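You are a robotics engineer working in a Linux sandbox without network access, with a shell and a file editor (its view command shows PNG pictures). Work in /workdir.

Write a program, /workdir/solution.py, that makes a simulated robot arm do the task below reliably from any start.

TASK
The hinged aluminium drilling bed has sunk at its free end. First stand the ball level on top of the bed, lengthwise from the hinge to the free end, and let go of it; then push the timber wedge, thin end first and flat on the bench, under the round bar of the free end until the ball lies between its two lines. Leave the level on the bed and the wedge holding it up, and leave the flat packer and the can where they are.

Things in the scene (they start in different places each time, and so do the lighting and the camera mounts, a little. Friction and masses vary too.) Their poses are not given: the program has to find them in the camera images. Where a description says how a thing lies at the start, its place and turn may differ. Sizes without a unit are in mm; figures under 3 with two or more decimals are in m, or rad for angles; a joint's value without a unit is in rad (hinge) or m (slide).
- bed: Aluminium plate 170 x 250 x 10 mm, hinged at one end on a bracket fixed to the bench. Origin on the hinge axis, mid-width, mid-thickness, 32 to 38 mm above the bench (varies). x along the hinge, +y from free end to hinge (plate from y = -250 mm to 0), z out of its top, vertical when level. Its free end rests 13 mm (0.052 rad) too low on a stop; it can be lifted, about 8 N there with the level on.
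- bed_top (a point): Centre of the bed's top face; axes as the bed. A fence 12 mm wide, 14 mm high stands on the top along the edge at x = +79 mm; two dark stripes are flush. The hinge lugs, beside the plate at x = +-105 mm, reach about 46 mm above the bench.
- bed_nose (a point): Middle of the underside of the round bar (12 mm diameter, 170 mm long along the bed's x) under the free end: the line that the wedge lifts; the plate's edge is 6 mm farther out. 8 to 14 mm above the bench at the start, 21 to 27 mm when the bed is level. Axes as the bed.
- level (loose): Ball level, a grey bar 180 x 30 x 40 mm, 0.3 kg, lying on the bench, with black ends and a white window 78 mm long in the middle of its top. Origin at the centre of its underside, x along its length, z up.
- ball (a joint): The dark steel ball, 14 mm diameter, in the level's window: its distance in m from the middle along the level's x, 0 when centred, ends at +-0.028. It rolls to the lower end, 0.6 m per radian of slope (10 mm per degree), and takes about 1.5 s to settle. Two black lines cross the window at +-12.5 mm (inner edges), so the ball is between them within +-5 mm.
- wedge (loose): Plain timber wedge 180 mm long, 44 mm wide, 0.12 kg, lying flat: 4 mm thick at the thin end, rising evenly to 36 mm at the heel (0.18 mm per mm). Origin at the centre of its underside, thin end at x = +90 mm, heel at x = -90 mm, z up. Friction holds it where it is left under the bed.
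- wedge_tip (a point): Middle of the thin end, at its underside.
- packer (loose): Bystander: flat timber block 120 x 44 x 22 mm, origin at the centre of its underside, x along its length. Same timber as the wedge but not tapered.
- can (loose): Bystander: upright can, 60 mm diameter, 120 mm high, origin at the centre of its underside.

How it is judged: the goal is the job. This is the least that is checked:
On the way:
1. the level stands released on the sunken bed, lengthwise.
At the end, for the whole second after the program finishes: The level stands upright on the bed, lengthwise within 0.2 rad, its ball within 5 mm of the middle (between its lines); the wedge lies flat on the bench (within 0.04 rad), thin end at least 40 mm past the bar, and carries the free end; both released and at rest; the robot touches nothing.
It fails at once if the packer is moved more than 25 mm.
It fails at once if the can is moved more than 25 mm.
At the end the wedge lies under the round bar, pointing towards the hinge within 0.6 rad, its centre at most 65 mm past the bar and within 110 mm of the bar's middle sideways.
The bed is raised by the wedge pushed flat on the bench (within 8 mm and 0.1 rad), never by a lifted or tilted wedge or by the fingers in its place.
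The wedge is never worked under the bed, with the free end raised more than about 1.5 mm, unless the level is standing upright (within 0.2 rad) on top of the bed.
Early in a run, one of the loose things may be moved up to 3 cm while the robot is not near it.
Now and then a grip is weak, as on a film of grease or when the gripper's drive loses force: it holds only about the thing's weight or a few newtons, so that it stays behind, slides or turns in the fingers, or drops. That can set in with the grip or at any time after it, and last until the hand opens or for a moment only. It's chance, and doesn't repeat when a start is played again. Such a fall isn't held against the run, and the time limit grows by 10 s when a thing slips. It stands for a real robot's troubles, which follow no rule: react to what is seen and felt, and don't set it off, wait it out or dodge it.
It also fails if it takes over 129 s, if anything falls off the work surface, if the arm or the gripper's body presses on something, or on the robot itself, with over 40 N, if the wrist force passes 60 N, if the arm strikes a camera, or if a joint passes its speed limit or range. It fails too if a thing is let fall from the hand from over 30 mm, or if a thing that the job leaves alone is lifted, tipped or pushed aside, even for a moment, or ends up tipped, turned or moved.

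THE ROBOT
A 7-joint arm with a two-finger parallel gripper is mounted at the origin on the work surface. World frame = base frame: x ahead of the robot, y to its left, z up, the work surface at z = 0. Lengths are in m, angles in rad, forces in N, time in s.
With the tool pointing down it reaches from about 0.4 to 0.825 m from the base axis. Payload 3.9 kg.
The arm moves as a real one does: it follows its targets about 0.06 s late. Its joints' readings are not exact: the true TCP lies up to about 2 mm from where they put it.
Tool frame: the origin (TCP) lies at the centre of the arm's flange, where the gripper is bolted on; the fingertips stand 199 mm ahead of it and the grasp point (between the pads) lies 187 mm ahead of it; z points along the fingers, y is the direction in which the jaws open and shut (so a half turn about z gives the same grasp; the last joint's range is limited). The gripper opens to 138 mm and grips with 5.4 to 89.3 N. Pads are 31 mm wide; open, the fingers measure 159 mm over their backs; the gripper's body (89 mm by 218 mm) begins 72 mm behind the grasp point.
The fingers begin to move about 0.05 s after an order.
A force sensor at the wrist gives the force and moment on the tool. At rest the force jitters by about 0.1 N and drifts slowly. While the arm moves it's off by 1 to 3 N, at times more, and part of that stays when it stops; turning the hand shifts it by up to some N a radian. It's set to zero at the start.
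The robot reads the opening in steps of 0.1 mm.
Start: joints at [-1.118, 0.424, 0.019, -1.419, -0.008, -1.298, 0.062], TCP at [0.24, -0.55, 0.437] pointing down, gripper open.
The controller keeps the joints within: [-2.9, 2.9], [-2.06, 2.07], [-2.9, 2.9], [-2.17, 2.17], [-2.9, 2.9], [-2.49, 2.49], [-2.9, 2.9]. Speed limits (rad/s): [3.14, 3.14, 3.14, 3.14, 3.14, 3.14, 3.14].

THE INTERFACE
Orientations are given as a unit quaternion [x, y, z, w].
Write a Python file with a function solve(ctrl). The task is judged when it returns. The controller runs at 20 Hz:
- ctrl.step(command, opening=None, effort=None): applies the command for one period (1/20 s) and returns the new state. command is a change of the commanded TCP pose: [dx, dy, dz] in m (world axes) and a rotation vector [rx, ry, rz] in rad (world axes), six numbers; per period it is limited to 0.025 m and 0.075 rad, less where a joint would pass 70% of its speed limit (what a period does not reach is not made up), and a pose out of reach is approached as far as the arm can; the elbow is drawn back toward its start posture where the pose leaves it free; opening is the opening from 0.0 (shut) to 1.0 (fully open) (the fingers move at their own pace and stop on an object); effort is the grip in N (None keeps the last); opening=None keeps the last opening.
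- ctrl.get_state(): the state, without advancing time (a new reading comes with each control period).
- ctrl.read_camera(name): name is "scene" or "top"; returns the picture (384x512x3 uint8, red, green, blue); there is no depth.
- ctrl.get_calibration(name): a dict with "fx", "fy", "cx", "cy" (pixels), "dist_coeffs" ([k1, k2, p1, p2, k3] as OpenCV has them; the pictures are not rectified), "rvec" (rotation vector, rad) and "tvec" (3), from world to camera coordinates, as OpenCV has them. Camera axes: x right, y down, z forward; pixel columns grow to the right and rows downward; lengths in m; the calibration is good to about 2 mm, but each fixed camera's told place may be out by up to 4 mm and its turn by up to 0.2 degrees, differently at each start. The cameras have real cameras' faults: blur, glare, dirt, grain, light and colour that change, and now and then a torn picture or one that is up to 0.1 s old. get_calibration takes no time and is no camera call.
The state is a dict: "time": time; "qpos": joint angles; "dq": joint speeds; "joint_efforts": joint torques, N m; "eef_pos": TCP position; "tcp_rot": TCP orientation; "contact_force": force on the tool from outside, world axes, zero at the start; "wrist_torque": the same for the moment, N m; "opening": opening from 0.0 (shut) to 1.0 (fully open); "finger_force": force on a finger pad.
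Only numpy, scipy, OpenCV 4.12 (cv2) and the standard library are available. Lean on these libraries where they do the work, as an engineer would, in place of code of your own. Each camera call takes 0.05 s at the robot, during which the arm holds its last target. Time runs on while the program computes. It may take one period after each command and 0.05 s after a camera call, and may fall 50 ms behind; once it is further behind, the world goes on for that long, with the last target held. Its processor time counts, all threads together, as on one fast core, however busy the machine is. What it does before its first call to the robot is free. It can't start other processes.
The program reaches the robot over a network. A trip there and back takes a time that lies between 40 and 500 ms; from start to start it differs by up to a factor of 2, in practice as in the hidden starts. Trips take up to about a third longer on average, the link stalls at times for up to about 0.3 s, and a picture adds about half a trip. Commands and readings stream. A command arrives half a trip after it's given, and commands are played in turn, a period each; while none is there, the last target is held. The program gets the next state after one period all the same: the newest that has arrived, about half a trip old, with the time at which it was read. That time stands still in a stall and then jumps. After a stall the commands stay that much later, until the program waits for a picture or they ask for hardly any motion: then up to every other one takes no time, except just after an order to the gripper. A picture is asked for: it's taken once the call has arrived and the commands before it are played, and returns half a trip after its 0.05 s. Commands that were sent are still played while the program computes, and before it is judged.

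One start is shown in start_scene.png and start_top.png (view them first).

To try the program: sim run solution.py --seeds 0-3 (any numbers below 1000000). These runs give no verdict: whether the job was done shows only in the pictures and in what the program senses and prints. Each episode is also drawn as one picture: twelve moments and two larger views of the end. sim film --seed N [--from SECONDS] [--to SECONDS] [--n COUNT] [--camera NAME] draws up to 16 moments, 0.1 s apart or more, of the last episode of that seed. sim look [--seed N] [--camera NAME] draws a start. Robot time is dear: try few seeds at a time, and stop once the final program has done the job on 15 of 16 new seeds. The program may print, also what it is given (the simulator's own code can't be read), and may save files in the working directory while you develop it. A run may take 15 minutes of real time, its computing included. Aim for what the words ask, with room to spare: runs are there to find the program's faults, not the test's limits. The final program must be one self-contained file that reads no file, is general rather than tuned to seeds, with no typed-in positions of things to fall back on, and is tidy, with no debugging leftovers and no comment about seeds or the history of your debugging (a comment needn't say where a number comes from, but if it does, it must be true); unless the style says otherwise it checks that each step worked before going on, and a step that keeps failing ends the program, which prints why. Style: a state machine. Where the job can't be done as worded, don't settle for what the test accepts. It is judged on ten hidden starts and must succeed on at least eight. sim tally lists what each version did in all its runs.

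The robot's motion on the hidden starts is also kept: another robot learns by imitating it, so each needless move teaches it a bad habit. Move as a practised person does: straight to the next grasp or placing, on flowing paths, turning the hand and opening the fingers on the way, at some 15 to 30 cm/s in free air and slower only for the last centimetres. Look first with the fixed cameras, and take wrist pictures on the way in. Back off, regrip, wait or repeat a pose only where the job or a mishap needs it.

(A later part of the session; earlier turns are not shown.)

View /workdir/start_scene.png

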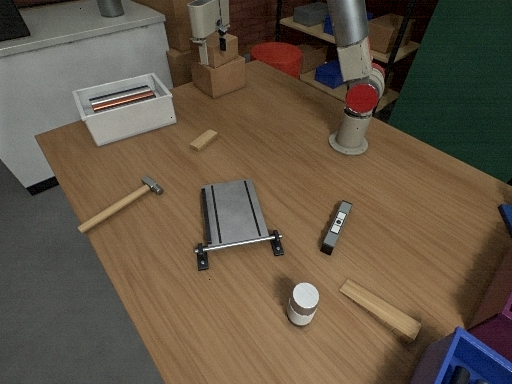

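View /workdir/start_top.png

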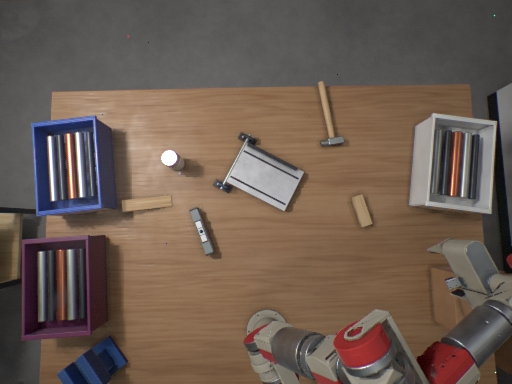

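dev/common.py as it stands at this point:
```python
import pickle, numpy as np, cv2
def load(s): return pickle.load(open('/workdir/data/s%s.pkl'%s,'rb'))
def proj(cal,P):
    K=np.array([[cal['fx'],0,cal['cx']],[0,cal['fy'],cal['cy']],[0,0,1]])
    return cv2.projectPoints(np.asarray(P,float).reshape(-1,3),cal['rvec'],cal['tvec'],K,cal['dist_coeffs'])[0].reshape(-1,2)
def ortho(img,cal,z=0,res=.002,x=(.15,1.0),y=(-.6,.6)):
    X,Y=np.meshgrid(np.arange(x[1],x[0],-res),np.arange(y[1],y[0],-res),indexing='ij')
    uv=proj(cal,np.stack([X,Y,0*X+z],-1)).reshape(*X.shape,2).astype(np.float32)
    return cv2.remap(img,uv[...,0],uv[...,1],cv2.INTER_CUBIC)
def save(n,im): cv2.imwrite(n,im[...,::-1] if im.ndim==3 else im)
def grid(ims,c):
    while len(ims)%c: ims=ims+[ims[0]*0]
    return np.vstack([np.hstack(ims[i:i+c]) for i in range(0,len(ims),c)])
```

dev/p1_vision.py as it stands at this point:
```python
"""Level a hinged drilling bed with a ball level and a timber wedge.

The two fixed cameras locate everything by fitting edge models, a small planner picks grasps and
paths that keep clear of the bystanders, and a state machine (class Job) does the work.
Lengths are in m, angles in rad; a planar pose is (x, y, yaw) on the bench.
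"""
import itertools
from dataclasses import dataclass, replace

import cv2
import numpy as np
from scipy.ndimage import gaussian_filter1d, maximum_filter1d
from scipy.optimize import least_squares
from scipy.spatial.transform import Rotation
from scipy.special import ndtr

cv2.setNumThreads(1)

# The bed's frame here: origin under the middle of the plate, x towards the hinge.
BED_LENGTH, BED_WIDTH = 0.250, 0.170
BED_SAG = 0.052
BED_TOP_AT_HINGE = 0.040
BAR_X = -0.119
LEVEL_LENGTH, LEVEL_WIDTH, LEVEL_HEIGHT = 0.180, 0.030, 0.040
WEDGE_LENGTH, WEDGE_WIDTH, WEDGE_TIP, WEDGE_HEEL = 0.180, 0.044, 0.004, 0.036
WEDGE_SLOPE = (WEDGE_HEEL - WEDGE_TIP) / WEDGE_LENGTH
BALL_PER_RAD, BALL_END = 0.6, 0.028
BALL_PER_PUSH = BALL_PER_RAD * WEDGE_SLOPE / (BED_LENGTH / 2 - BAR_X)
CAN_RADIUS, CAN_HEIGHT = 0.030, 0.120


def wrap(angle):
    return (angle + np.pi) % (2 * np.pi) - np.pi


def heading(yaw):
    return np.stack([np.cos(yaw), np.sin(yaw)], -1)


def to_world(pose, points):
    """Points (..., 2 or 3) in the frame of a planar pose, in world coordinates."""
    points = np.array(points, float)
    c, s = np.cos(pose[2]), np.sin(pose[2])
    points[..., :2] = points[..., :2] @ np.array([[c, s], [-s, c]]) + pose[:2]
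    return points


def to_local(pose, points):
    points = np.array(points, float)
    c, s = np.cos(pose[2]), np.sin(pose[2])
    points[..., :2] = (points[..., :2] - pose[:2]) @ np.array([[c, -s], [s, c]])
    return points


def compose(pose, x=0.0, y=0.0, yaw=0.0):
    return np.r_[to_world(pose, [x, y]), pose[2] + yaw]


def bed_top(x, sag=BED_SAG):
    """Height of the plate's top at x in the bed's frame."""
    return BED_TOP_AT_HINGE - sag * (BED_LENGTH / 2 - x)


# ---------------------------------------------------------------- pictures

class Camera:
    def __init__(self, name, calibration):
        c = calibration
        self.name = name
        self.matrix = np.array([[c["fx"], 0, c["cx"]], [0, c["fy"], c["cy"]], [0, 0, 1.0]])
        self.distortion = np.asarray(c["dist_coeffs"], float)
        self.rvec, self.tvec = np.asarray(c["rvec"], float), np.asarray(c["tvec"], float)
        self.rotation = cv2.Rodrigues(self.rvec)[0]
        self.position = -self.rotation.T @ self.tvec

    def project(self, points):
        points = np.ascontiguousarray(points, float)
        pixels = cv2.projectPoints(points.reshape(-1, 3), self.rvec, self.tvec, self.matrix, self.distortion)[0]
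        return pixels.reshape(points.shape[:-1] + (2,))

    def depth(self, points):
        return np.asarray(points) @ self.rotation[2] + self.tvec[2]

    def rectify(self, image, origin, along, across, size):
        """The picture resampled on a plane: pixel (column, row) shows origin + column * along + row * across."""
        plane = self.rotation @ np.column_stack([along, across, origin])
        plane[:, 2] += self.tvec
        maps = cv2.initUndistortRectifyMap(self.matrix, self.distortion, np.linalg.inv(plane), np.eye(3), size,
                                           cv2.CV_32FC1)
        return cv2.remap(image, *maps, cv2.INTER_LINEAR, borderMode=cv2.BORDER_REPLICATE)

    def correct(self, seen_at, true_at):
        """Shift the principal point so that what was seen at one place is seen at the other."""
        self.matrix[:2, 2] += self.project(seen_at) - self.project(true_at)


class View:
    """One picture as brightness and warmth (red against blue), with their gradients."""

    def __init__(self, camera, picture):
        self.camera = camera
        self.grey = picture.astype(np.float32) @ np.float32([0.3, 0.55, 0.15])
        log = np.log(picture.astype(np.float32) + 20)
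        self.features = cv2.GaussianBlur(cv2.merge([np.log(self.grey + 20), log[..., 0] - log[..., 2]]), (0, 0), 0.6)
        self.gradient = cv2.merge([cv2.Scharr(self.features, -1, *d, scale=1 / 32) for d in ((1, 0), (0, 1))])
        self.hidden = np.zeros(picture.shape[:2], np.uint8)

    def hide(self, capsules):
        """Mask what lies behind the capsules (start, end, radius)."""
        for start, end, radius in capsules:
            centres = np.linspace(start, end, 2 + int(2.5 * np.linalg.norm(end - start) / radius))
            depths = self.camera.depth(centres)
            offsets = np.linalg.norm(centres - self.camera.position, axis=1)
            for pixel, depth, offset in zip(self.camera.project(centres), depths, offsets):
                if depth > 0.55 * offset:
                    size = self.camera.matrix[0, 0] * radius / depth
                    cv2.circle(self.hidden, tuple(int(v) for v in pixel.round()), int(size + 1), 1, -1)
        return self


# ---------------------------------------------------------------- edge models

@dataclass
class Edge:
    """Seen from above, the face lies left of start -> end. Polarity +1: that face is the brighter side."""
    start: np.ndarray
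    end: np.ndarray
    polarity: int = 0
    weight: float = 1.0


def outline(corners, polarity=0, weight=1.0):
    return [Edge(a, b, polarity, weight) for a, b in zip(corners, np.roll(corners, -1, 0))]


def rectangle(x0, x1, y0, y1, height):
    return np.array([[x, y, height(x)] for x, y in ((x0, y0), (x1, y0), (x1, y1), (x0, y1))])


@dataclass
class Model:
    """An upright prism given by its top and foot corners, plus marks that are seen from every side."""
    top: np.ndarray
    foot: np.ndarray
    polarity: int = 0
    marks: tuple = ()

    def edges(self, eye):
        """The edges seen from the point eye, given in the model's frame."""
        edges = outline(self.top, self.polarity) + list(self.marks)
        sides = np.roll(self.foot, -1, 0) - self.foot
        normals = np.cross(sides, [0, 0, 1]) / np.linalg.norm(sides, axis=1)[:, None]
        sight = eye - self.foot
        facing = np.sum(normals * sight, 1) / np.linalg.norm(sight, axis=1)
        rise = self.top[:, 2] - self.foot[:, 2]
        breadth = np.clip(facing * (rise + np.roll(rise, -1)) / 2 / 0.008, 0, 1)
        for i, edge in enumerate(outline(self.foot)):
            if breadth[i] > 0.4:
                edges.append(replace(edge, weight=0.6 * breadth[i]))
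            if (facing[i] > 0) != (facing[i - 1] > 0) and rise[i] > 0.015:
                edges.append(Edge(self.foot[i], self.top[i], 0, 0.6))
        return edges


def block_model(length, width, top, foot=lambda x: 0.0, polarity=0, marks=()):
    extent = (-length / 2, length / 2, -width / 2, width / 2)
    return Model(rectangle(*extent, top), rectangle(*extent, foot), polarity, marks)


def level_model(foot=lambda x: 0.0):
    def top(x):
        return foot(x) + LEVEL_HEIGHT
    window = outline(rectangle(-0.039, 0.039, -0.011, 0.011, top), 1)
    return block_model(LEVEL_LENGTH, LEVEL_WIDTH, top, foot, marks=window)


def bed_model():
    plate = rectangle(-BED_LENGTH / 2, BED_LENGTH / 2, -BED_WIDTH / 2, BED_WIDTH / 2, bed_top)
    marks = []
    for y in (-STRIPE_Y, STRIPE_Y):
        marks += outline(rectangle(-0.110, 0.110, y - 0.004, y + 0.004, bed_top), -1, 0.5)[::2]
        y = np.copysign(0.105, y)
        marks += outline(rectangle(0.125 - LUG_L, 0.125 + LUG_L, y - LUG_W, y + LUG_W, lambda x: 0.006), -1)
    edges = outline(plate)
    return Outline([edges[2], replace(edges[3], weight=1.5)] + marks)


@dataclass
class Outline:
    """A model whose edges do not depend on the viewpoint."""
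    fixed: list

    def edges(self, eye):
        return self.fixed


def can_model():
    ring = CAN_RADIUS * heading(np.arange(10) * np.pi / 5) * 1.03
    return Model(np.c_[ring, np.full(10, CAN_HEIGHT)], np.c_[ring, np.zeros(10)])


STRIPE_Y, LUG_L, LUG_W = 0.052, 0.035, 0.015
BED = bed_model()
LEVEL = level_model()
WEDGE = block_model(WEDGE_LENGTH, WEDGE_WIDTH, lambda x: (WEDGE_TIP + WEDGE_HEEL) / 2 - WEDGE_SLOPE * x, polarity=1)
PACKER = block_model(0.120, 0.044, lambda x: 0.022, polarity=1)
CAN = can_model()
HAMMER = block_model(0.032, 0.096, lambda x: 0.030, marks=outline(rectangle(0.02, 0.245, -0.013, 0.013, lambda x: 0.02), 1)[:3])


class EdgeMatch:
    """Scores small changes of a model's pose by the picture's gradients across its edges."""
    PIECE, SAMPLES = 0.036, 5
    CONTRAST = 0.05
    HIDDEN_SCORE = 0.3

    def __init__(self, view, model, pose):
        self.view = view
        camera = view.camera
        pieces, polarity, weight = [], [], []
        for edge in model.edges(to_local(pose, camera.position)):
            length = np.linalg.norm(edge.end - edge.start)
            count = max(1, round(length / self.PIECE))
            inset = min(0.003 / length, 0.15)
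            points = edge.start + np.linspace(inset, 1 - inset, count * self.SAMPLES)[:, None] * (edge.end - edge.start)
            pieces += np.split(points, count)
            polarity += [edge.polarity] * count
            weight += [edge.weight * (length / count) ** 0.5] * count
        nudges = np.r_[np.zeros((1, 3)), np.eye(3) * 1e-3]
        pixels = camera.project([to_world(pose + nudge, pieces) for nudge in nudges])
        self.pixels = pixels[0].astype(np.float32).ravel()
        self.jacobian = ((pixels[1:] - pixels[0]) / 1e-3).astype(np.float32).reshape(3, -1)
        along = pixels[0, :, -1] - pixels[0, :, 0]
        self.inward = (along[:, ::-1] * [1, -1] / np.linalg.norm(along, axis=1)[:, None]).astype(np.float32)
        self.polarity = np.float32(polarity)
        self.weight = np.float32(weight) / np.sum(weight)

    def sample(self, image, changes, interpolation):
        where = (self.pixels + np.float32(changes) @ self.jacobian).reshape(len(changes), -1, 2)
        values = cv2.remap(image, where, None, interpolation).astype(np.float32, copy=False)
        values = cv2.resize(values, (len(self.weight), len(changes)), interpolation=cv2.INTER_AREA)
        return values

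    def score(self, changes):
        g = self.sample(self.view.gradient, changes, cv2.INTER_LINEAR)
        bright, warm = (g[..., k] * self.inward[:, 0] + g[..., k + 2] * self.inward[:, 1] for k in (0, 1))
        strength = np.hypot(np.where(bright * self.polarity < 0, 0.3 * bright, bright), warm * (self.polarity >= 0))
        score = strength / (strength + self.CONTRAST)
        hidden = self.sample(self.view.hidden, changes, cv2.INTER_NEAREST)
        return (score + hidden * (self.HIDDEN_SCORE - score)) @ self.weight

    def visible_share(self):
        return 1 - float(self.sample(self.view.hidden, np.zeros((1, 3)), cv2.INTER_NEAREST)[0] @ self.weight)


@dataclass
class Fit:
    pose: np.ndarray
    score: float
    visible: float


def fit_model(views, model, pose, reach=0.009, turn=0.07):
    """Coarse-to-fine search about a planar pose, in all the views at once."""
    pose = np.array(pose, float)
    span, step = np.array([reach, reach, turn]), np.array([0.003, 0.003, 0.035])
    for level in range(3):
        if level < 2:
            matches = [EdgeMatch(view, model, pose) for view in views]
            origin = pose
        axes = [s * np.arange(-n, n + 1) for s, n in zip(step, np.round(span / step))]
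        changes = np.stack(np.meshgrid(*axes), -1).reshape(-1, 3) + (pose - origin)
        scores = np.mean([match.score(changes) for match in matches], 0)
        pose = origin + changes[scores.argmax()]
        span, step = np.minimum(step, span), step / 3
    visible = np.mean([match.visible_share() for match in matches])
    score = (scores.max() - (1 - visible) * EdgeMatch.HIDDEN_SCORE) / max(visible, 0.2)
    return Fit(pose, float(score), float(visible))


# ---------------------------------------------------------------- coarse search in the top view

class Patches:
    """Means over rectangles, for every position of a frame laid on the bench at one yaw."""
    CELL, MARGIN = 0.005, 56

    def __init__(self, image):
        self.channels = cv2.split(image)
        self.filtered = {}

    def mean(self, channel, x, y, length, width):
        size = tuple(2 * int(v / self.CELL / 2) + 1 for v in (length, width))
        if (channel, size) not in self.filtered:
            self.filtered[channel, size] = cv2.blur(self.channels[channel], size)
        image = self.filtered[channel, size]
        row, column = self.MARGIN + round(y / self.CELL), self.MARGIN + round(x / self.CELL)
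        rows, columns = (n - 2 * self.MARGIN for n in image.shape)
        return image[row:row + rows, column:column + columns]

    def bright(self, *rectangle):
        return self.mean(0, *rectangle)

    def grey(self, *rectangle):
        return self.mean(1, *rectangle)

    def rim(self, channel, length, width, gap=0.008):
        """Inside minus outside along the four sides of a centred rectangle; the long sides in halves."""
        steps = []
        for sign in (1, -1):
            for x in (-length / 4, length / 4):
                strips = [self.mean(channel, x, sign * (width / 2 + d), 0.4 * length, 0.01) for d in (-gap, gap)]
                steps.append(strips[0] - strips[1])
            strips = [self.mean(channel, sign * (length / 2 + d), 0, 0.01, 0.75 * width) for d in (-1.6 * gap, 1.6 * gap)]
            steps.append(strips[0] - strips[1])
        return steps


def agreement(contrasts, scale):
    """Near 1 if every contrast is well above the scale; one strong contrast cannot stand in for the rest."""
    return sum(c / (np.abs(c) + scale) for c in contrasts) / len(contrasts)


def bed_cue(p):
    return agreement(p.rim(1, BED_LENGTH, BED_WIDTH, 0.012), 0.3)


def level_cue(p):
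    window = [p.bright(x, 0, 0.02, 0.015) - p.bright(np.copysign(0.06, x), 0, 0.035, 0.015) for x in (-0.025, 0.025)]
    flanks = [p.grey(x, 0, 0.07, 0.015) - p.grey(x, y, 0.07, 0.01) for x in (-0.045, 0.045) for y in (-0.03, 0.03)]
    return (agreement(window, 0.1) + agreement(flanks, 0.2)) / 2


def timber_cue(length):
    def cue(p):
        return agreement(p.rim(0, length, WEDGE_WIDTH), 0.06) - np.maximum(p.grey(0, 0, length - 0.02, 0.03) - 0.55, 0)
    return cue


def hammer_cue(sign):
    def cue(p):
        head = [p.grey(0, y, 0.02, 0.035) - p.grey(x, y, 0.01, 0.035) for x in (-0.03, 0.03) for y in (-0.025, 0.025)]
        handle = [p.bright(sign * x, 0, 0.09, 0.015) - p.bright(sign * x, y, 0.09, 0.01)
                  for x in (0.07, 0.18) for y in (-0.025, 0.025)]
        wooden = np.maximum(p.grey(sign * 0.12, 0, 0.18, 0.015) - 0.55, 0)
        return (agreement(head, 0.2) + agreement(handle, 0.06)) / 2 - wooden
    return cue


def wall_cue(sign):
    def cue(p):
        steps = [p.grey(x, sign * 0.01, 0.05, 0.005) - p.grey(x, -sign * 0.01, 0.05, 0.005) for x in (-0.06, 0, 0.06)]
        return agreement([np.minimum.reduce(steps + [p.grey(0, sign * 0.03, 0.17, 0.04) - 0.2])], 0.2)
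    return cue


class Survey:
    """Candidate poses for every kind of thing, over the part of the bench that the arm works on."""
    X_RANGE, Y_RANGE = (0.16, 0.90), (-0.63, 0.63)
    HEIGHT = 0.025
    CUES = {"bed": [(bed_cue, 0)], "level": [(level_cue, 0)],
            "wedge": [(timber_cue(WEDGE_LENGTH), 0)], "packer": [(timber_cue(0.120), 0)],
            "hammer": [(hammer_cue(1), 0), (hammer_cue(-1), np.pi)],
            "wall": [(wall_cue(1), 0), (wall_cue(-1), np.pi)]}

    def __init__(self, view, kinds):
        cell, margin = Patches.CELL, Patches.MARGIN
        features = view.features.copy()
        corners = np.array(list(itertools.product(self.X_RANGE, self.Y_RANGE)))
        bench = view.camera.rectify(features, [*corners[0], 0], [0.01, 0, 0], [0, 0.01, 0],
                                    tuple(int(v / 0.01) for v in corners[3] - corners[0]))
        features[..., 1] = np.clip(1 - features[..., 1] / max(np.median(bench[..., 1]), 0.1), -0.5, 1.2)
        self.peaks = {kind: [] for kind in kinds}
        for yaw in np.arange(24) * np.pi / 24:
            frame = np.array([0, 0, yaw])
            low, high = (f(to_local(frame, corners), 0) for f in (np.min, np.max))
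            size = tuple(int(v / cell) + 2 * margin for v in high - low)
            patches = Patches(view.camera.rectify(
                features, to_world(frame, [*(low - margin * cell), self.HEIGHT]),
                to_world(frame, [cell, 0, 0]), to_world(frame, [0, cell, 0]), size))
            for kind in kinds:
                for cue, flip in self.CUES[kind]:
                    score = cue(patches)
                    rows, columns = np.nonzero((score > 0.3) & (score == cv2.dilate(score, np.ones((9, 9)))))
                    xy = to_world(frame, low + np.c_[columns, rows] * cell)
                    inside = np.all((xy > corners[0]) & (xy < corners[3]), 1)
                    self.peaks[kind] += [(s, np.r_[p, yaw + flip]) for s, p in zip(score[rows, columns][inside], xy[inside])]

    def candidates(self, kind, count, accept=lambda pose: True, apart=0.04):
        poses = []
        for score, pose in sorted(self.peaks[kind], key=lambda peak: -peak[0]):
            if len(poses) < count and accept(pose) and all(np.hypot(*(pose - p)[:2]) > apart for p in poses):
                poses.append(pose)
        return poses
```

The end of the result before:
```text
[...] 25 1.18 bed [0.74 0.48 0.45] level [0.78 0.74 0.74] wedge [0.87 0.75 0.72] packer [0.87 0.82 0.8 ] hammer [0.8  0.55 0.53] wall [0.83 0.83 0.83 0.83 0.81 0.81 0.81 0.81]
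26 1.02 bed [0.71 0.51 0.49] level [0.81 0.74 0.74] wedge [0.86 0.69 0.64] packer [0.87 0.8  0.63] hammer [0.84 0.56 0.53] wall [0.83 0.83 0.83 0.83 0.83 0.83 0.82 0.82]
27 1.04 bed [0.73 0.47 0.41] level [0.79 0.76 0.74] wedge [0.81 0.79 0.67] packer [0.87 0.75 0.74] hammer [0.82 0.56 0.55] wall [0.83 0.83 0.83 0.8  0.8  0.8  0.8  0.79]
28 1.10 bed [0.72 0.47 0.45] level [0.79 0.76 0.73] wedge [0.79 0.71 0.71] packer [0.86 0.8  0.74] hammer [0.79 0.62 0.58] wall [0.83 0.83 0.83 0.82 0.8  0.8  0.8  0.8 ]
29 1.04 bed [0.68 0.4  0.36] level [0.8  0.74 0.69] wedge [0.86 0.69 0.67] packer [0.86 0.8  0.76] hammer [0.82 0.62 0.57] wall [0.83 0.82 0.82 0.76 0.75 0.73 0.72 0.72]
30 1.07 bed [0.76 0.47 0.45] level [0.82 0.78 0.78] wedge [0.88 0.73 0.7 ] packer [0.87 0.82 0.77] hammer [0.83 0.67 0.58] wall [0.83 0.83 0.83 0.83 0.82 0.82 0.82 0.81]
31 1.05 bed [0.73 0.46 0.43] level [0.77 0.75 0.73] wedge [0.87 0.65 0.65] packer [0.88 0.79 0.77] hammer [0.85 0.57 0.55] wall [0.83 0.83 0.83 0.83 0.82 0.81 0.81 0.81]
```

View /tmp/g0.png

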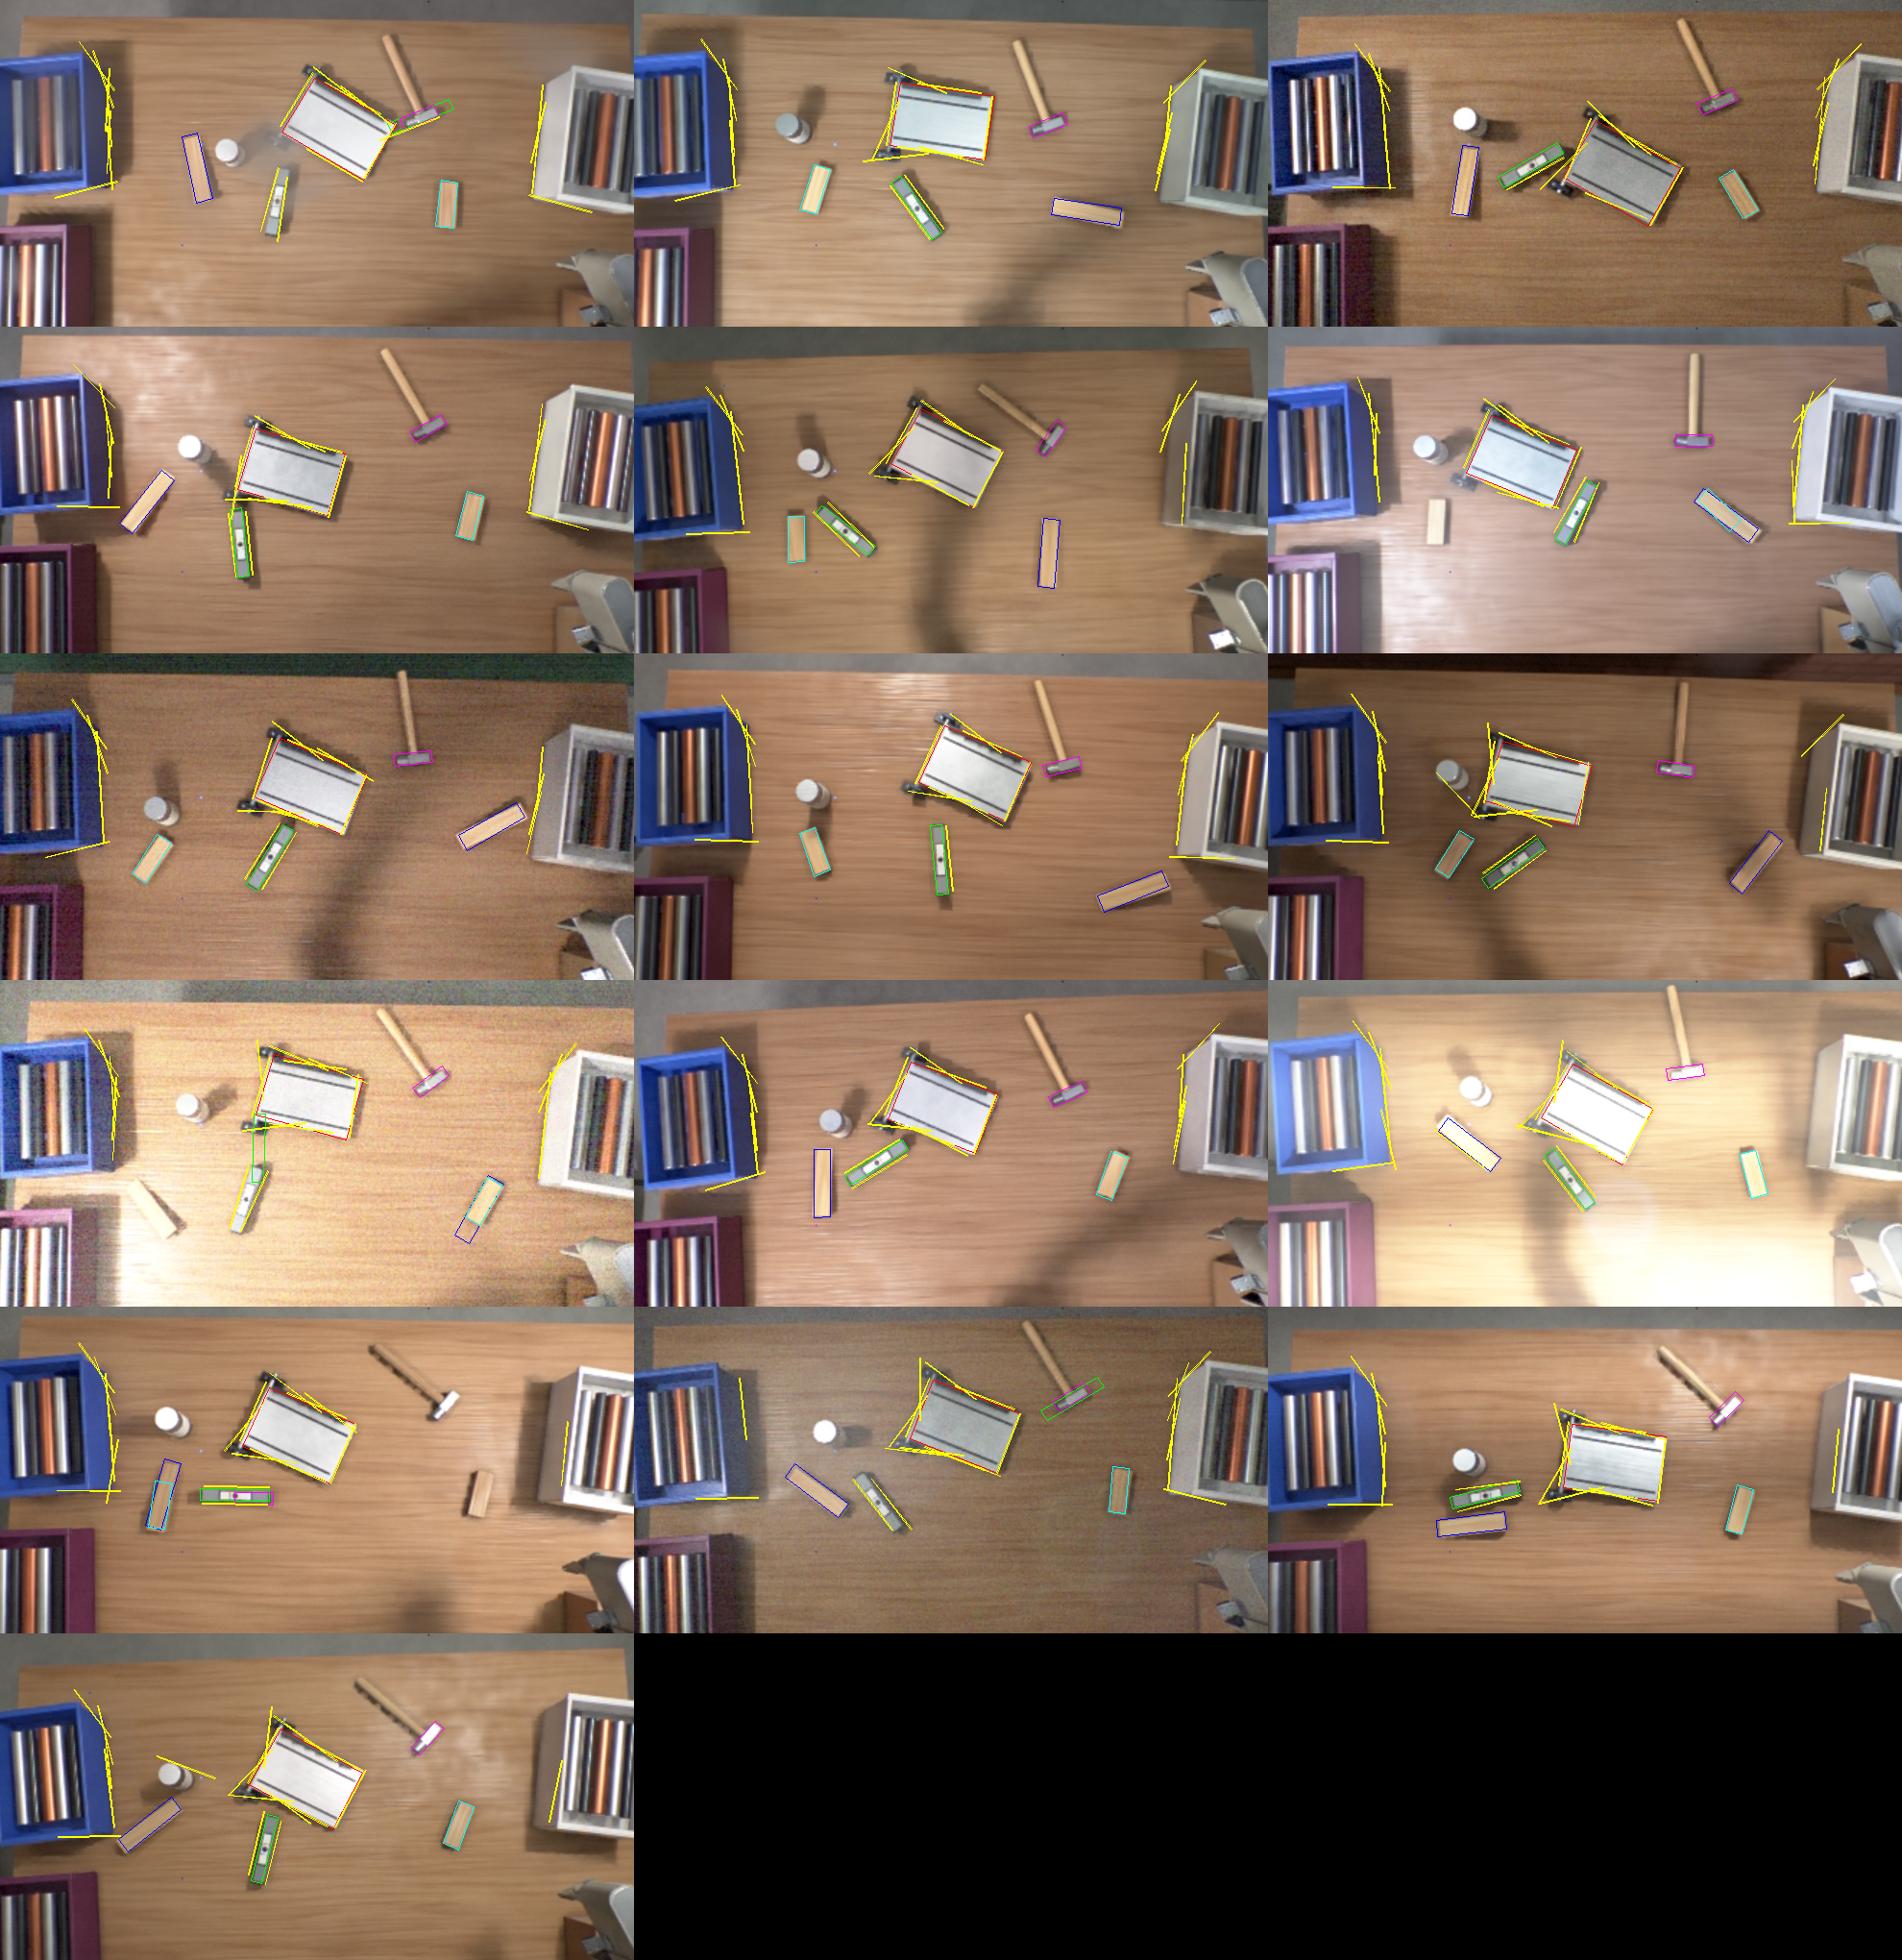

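```bash
cd /workdir/dev; python3 - <<'E'
import re
s=open('p1_vision.py').read()
s=s.replace('''    window = [p.bright(x, 0, 0.02, 0.015) - p.bright(np.copysign(0.06, x), 0, 0.035, 0.015) for x in (-0.025, 0.025)]
''','''    window = [p.bright(x, 0, 0.02, 0.015) - p.bright(np.copysign(0.06, x), 0, 0.035, 0.015) for x in (-0.025, 0.025)]
    window += [np.minimum(*(p.bright(x, 0, 0.02, 0.015) for x in (-0.025, 0.025))) - p.bright(0, 0, 0.015, 0.015)]
''')
s=re.sub(r'def wall_cue.*?return cue\n\n\n','',s,flags=re.S)
s=s.replace(''',
            "wall": [(wall_cue(1), 0), (wall_cue(-1), np.pi)]}''','}')
open('p1_vision.py','w').write(s)
E
cat > t2.py <<'E'
from common import *
from p1_vision import *
import time,sys
np.set_printoptions(precision=3,suppress=True,linewidth=200)
acc={}
def add(k,im): acc.setdefault(k,[]).append(im/np.mean(im)*110)
def rect(c,img,pose,L,W,top,res):
    o=to_world(pose,[-L/2,W/2,top(-L/2)]); return c.rectify(img.astype(np.float32),o,to_world(pose,[-L/2+res,W/2,top(-L/2+res)])-o,to_world(pose,[-L/2,W/2-res,top(-L/2)])-o,(int(L/res),int(W/res)))
for s in range(32):
    d=load(s); cams=[Camera(n,d['cal'][n]) for n in('top','scene')]
    V=[View(c,d['img'][c.name][0]) for c in cams]
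    sv=Survey(V[0],['bed','level','hammer'])
    t=time.process_time()
    b=sv.candidates('bed',1)[0]; fs=[fit_model(V[:1],BED,compose(b,yaw=a),.012,.1) for a in(0,np.pi)]
    bt=max(fs,key=lambda f:f.score); bs=fit_model(V[1:],BED,bt.pose,.015,.035)
    ls=[fit_model(V[:1],LEVEL,p,.009,.1) for p in sv.candidates('level',3)]; lt=max(ls,key=lambda f:f.score); l2=fit_model(V[1:],LEVEL,lt.pose,.015,.035)
    h=fit_model(V[:1],HAMMER,sv.candidates('hammer',1)[0],.009,.1)
    print(s,'%.2f'%(time.process_time()-t),np.array([f.score for f in fs+[bs]]),bt.pose,(bs.pose-bt.pose)*1e3,'|',np.array([f.score for f in ls+[l2]]),(l2.pose-lt.pose)*1e3,round(h.score,2))
    for c,f,g in zip(cams,(bt,bs),(lt,l2)):
        add('bed'+c.name,rect(c,d['img'][c.name][0],f.pose,.4,.3,bed_top,.0005))
        add('lev'+c.name,rect(c,d['img'][c.name][0],g.pose,.2,.05,lambda x:.04,.00025))
    add('foot',rect(cams[0],d['img']['top'][0],bt.pose,.4,.3,lambda x:.006,.0005))
    add('ham',rect(cams[0],d['img']['top'][0],compose(h.pose,.1),.4,.3,lambda x:.025,.0005))
    add('all',ortho(d['img']['top'][0],d['cal']['top'],res=.001,x=(.2,.9),y=(-.8,.8)))
m={k:np.clip(np.mean(v,0),0,255).astype(np.uint8) for k,v in acc.items()}
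save('/tmp/z.png',np.vstack([np.hstack([m['bedtop'],m['bedscene']]),np.hstack([m['foot'],m['ham']]),np.hstack([m['levtop'],m['levscene']]),m['all'][:,:1600]]))
E
python3 t2.py
```

View /tmp/z.png

```text
0 0.17 [0.653 0.551 0.709] [ 0.633 -0.038  1.063] [2.    0.333 3.889] | [0.717 0.604 0.562 0.726] [ 0.    -2.    -3.889] 0.71
1 0.08 [0.717 0.564 0.647] [0.651 0.034 1.448] [ 7.667  2.333 -3.889] | [0.782 0.618 0.69  0.745] [ 4.667 -1.667  7.778] 0.73
2 0.16 [0.765 0.579 0.699] [ 0.504 -0.055  1.102] [-2.333  6.    -3.889] | [0.803 0.713 0.677 0.709] [-3.333  0.333  3.889] 0.75
3 0.14 [0.744 0.573 0.697] [0.564 0.08  1.301] [  1.      4.333 -11.667] | [0.766 0.715 0.64  0.742] [-1.333  1.333 -3.889] 0.72
4 0.15 [0.752 0.584 0.666] [0.639 0.016 1.09 ] [ 3.333 -3.     3.889] | [0.784 0.628 0.645 0.7  ] [ 2.333 -1.     7.778] 0.69
5 0.16 [0.7   0.547 0.726] [0.607 0.177 1.178] [  0.667  -2.667 -11.667] | [0.762 0.598 0.612 0.747] [ 0.667 -3.667  3.889] 0.72
6 0.08 [0.756 0.578 0.684] [0.631 0.027 1.217] [ 1.667  0.333 -7.778] | [0.791 0.68  0.64  0.738] [ 1.    -1.333 11.667] 0.72
7 0.10 [0.736 0.554 0.701] [ 0.662 -0.023  1.166] [ -6.333  -0.333 -19.444] | [0.772 0.696 0.63  0.777] [-9.667  3.    -7.778] 0.69
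8 0.16 [0.775 0.589 0.589] [0.624 0.149 1.383] [  3.      1.    -11.667] | [0.788 0.626 0.628 0.747] [ 2.333  2.    23.333] 0.72
9 0.17 [0.722 0.546 0.725] [0.674 0.053 1.375] [-5.667 -2.667  7.778] | [0.702 0.6   0.404 0.748] [ -5.     -1.333 -19.444] 0.69
10 0.17 [0.728 0.565 0.659] [0.64  0.065 1.12 ] [ 2.667 -0.333  0.   ] | [0.77  0.693 0.633 0.748] [ 5.333 -0.333  3.889] 0.73
11 0.16 [0.596 0.447 0.688] [ 0.596 -0.     1.078] [2.333 0.333 0.   ] | [0.692 0.583 0.477 0.735] [ 1.333 -1.333 19.444] 0.63
12 0.16 [0.759 0.568 0.644] [0.619 0.078 1.135] [ 2.333 -1.333 -3.889] | [0.766 0.655 0.64  0.692] [ 0.333 -3.667  3.889] 0.47
13 0.10 [0.668 0.526 0.714] [ 0.646 -0.007  1.17 ] [ -9.667 -10.333  -7.778] | [0.71  0.589 0.567 0.79 ] [-10.     -6.333 -11.667] 0.7
14 0.13 [0.729 0.566 0.689] [ 0.573 -0.038  1.413] [ -2.667   3.333 -23.333] | [0.811 0.663 0.664 0.727] [ 0.    -0.667  7.778] 0.7
15 0.16 [0.732 0.547 0.683] [0.599 0.041 1.082] [1.333 6.333 3.889] | [0.782 0.701 0.647 0.77 ] [-1.667  4.333  3.889] 0.6
16 0.13 [0.734 0.565 0.44 ] [ 0.601 -0.071  1.209] [  6.     14.667 -11.667] | [0.789 0.667 0.678 0.639] [ 5.    11.333  3.889] 0.71
17 0.14 [0.746 0.565 0.711] [ 0.645 -0.034  1.217] [ 7.    -1.667 -7.778] | [0.782 0.65  0.637 0.702] [ 4.667 -3.333 -3.889] 0.73
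18 0.13 [0.699 0.538 0.66 ] [ 0.52  -0.047  1.098] [ 5.667  7.333 -3.889] | [0.721 0.626 0.457 0.731] [ 4.667  4.333 42.778] 0.66
19 0.17 [0.745 0.573 0.612] [ 0.635 -0.009  1.098] [-6.    -0.667 -3.889] | [0.769 0.6   0.612 0.763] [-8.333  1.     0.   ] 0.69
20 0.09 [0.72  0.568 0.701] [0.667 0.007 1.278] [-1.     2.    -3.889] | [0.76  0.616 0.618 0.745] [0.333 2.333 3.889] 0.67
21 0.14 [0.691 0.559 0.588] [ 0.666 -0.053  1.113] [-0.333  2.333 -7.778] | [0.791 0.665 0.67  0.658] [-4. -7.  0.] 0.67
22 0.09 [0.737 0.56  0.725] [ 0.66  -0.093  1.325] [ -1.      6.333 -15.556] | [0.727 0.601 0.433 0.769] [-2.333  0.     3.889] 0.74
23 0.09 [0.718 0.513 0.73 ] [0.61  0.113 1.106] [ -0.333   8.667 -15.556] | [0.779 0.615 0.674 0.75 ] [ 0.     2.333 -7.778] 0.41
24 0.16 [0.769 0.575 0.704] [0.656 0.005 1.274] [ 4.    -5.333 -3.889] | [0.79  0.632 0.628 0.735] [ 8.667 -2.     7.778] 0.74
25 0.09 [0.745 0.561 0.61 ] [ 0.497 -0.093  1.217] [ 3.333  3.333 -3.889] | [0.788 0.666 0.699 0.664] [  0.667  -0.667 -54.444] 0.69
26 0.15 [0.718 0.531 0.711] [0.668 0.035 1.348] [9.    6.    3.889] | [0.784 0.377 0.651 0.78 ] [6.333 2.    3.889] 0.69
27 0.10 [0.709 0.538 0.721] [ 0.632 -0.02   1.209] [  2.667  12.    -27.222] | [0.781 0.64  0.627 0.78 ] [-0.333  6.    11.667] 0.7
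28 0.10 [0.757 0.577 0.701] [0.573 0.092 1.082] [0.333 1.667 7.778] | [0.747 0.602 0.606 0.773] [-1.667  2.667 -7.778] 0.67
29 0.16 [0.733 0.574 0.641] [0.64  0.042 1.178] [  2.333  -2.333 -11.667] | [0.782 0.684 0.488 0.717] [-0.333 -1.333  0.   ] 0.71
30 0.16 [0.756 0.589 0.647] [0.589 0.034 1.297] [  5.667   4.333 -11.667] | [0.791 0.419 0.712 0.737] [ 0.333  5.333 -7.778] 0.72
31 0.08 [0.702 0.57  0.653] [ 0.647 -0.097  1.26 ] [  1.      7.333 -15.556] | [0.755 0.631 0.377 0.689] [-3.     0.     3.889] 0.71
```

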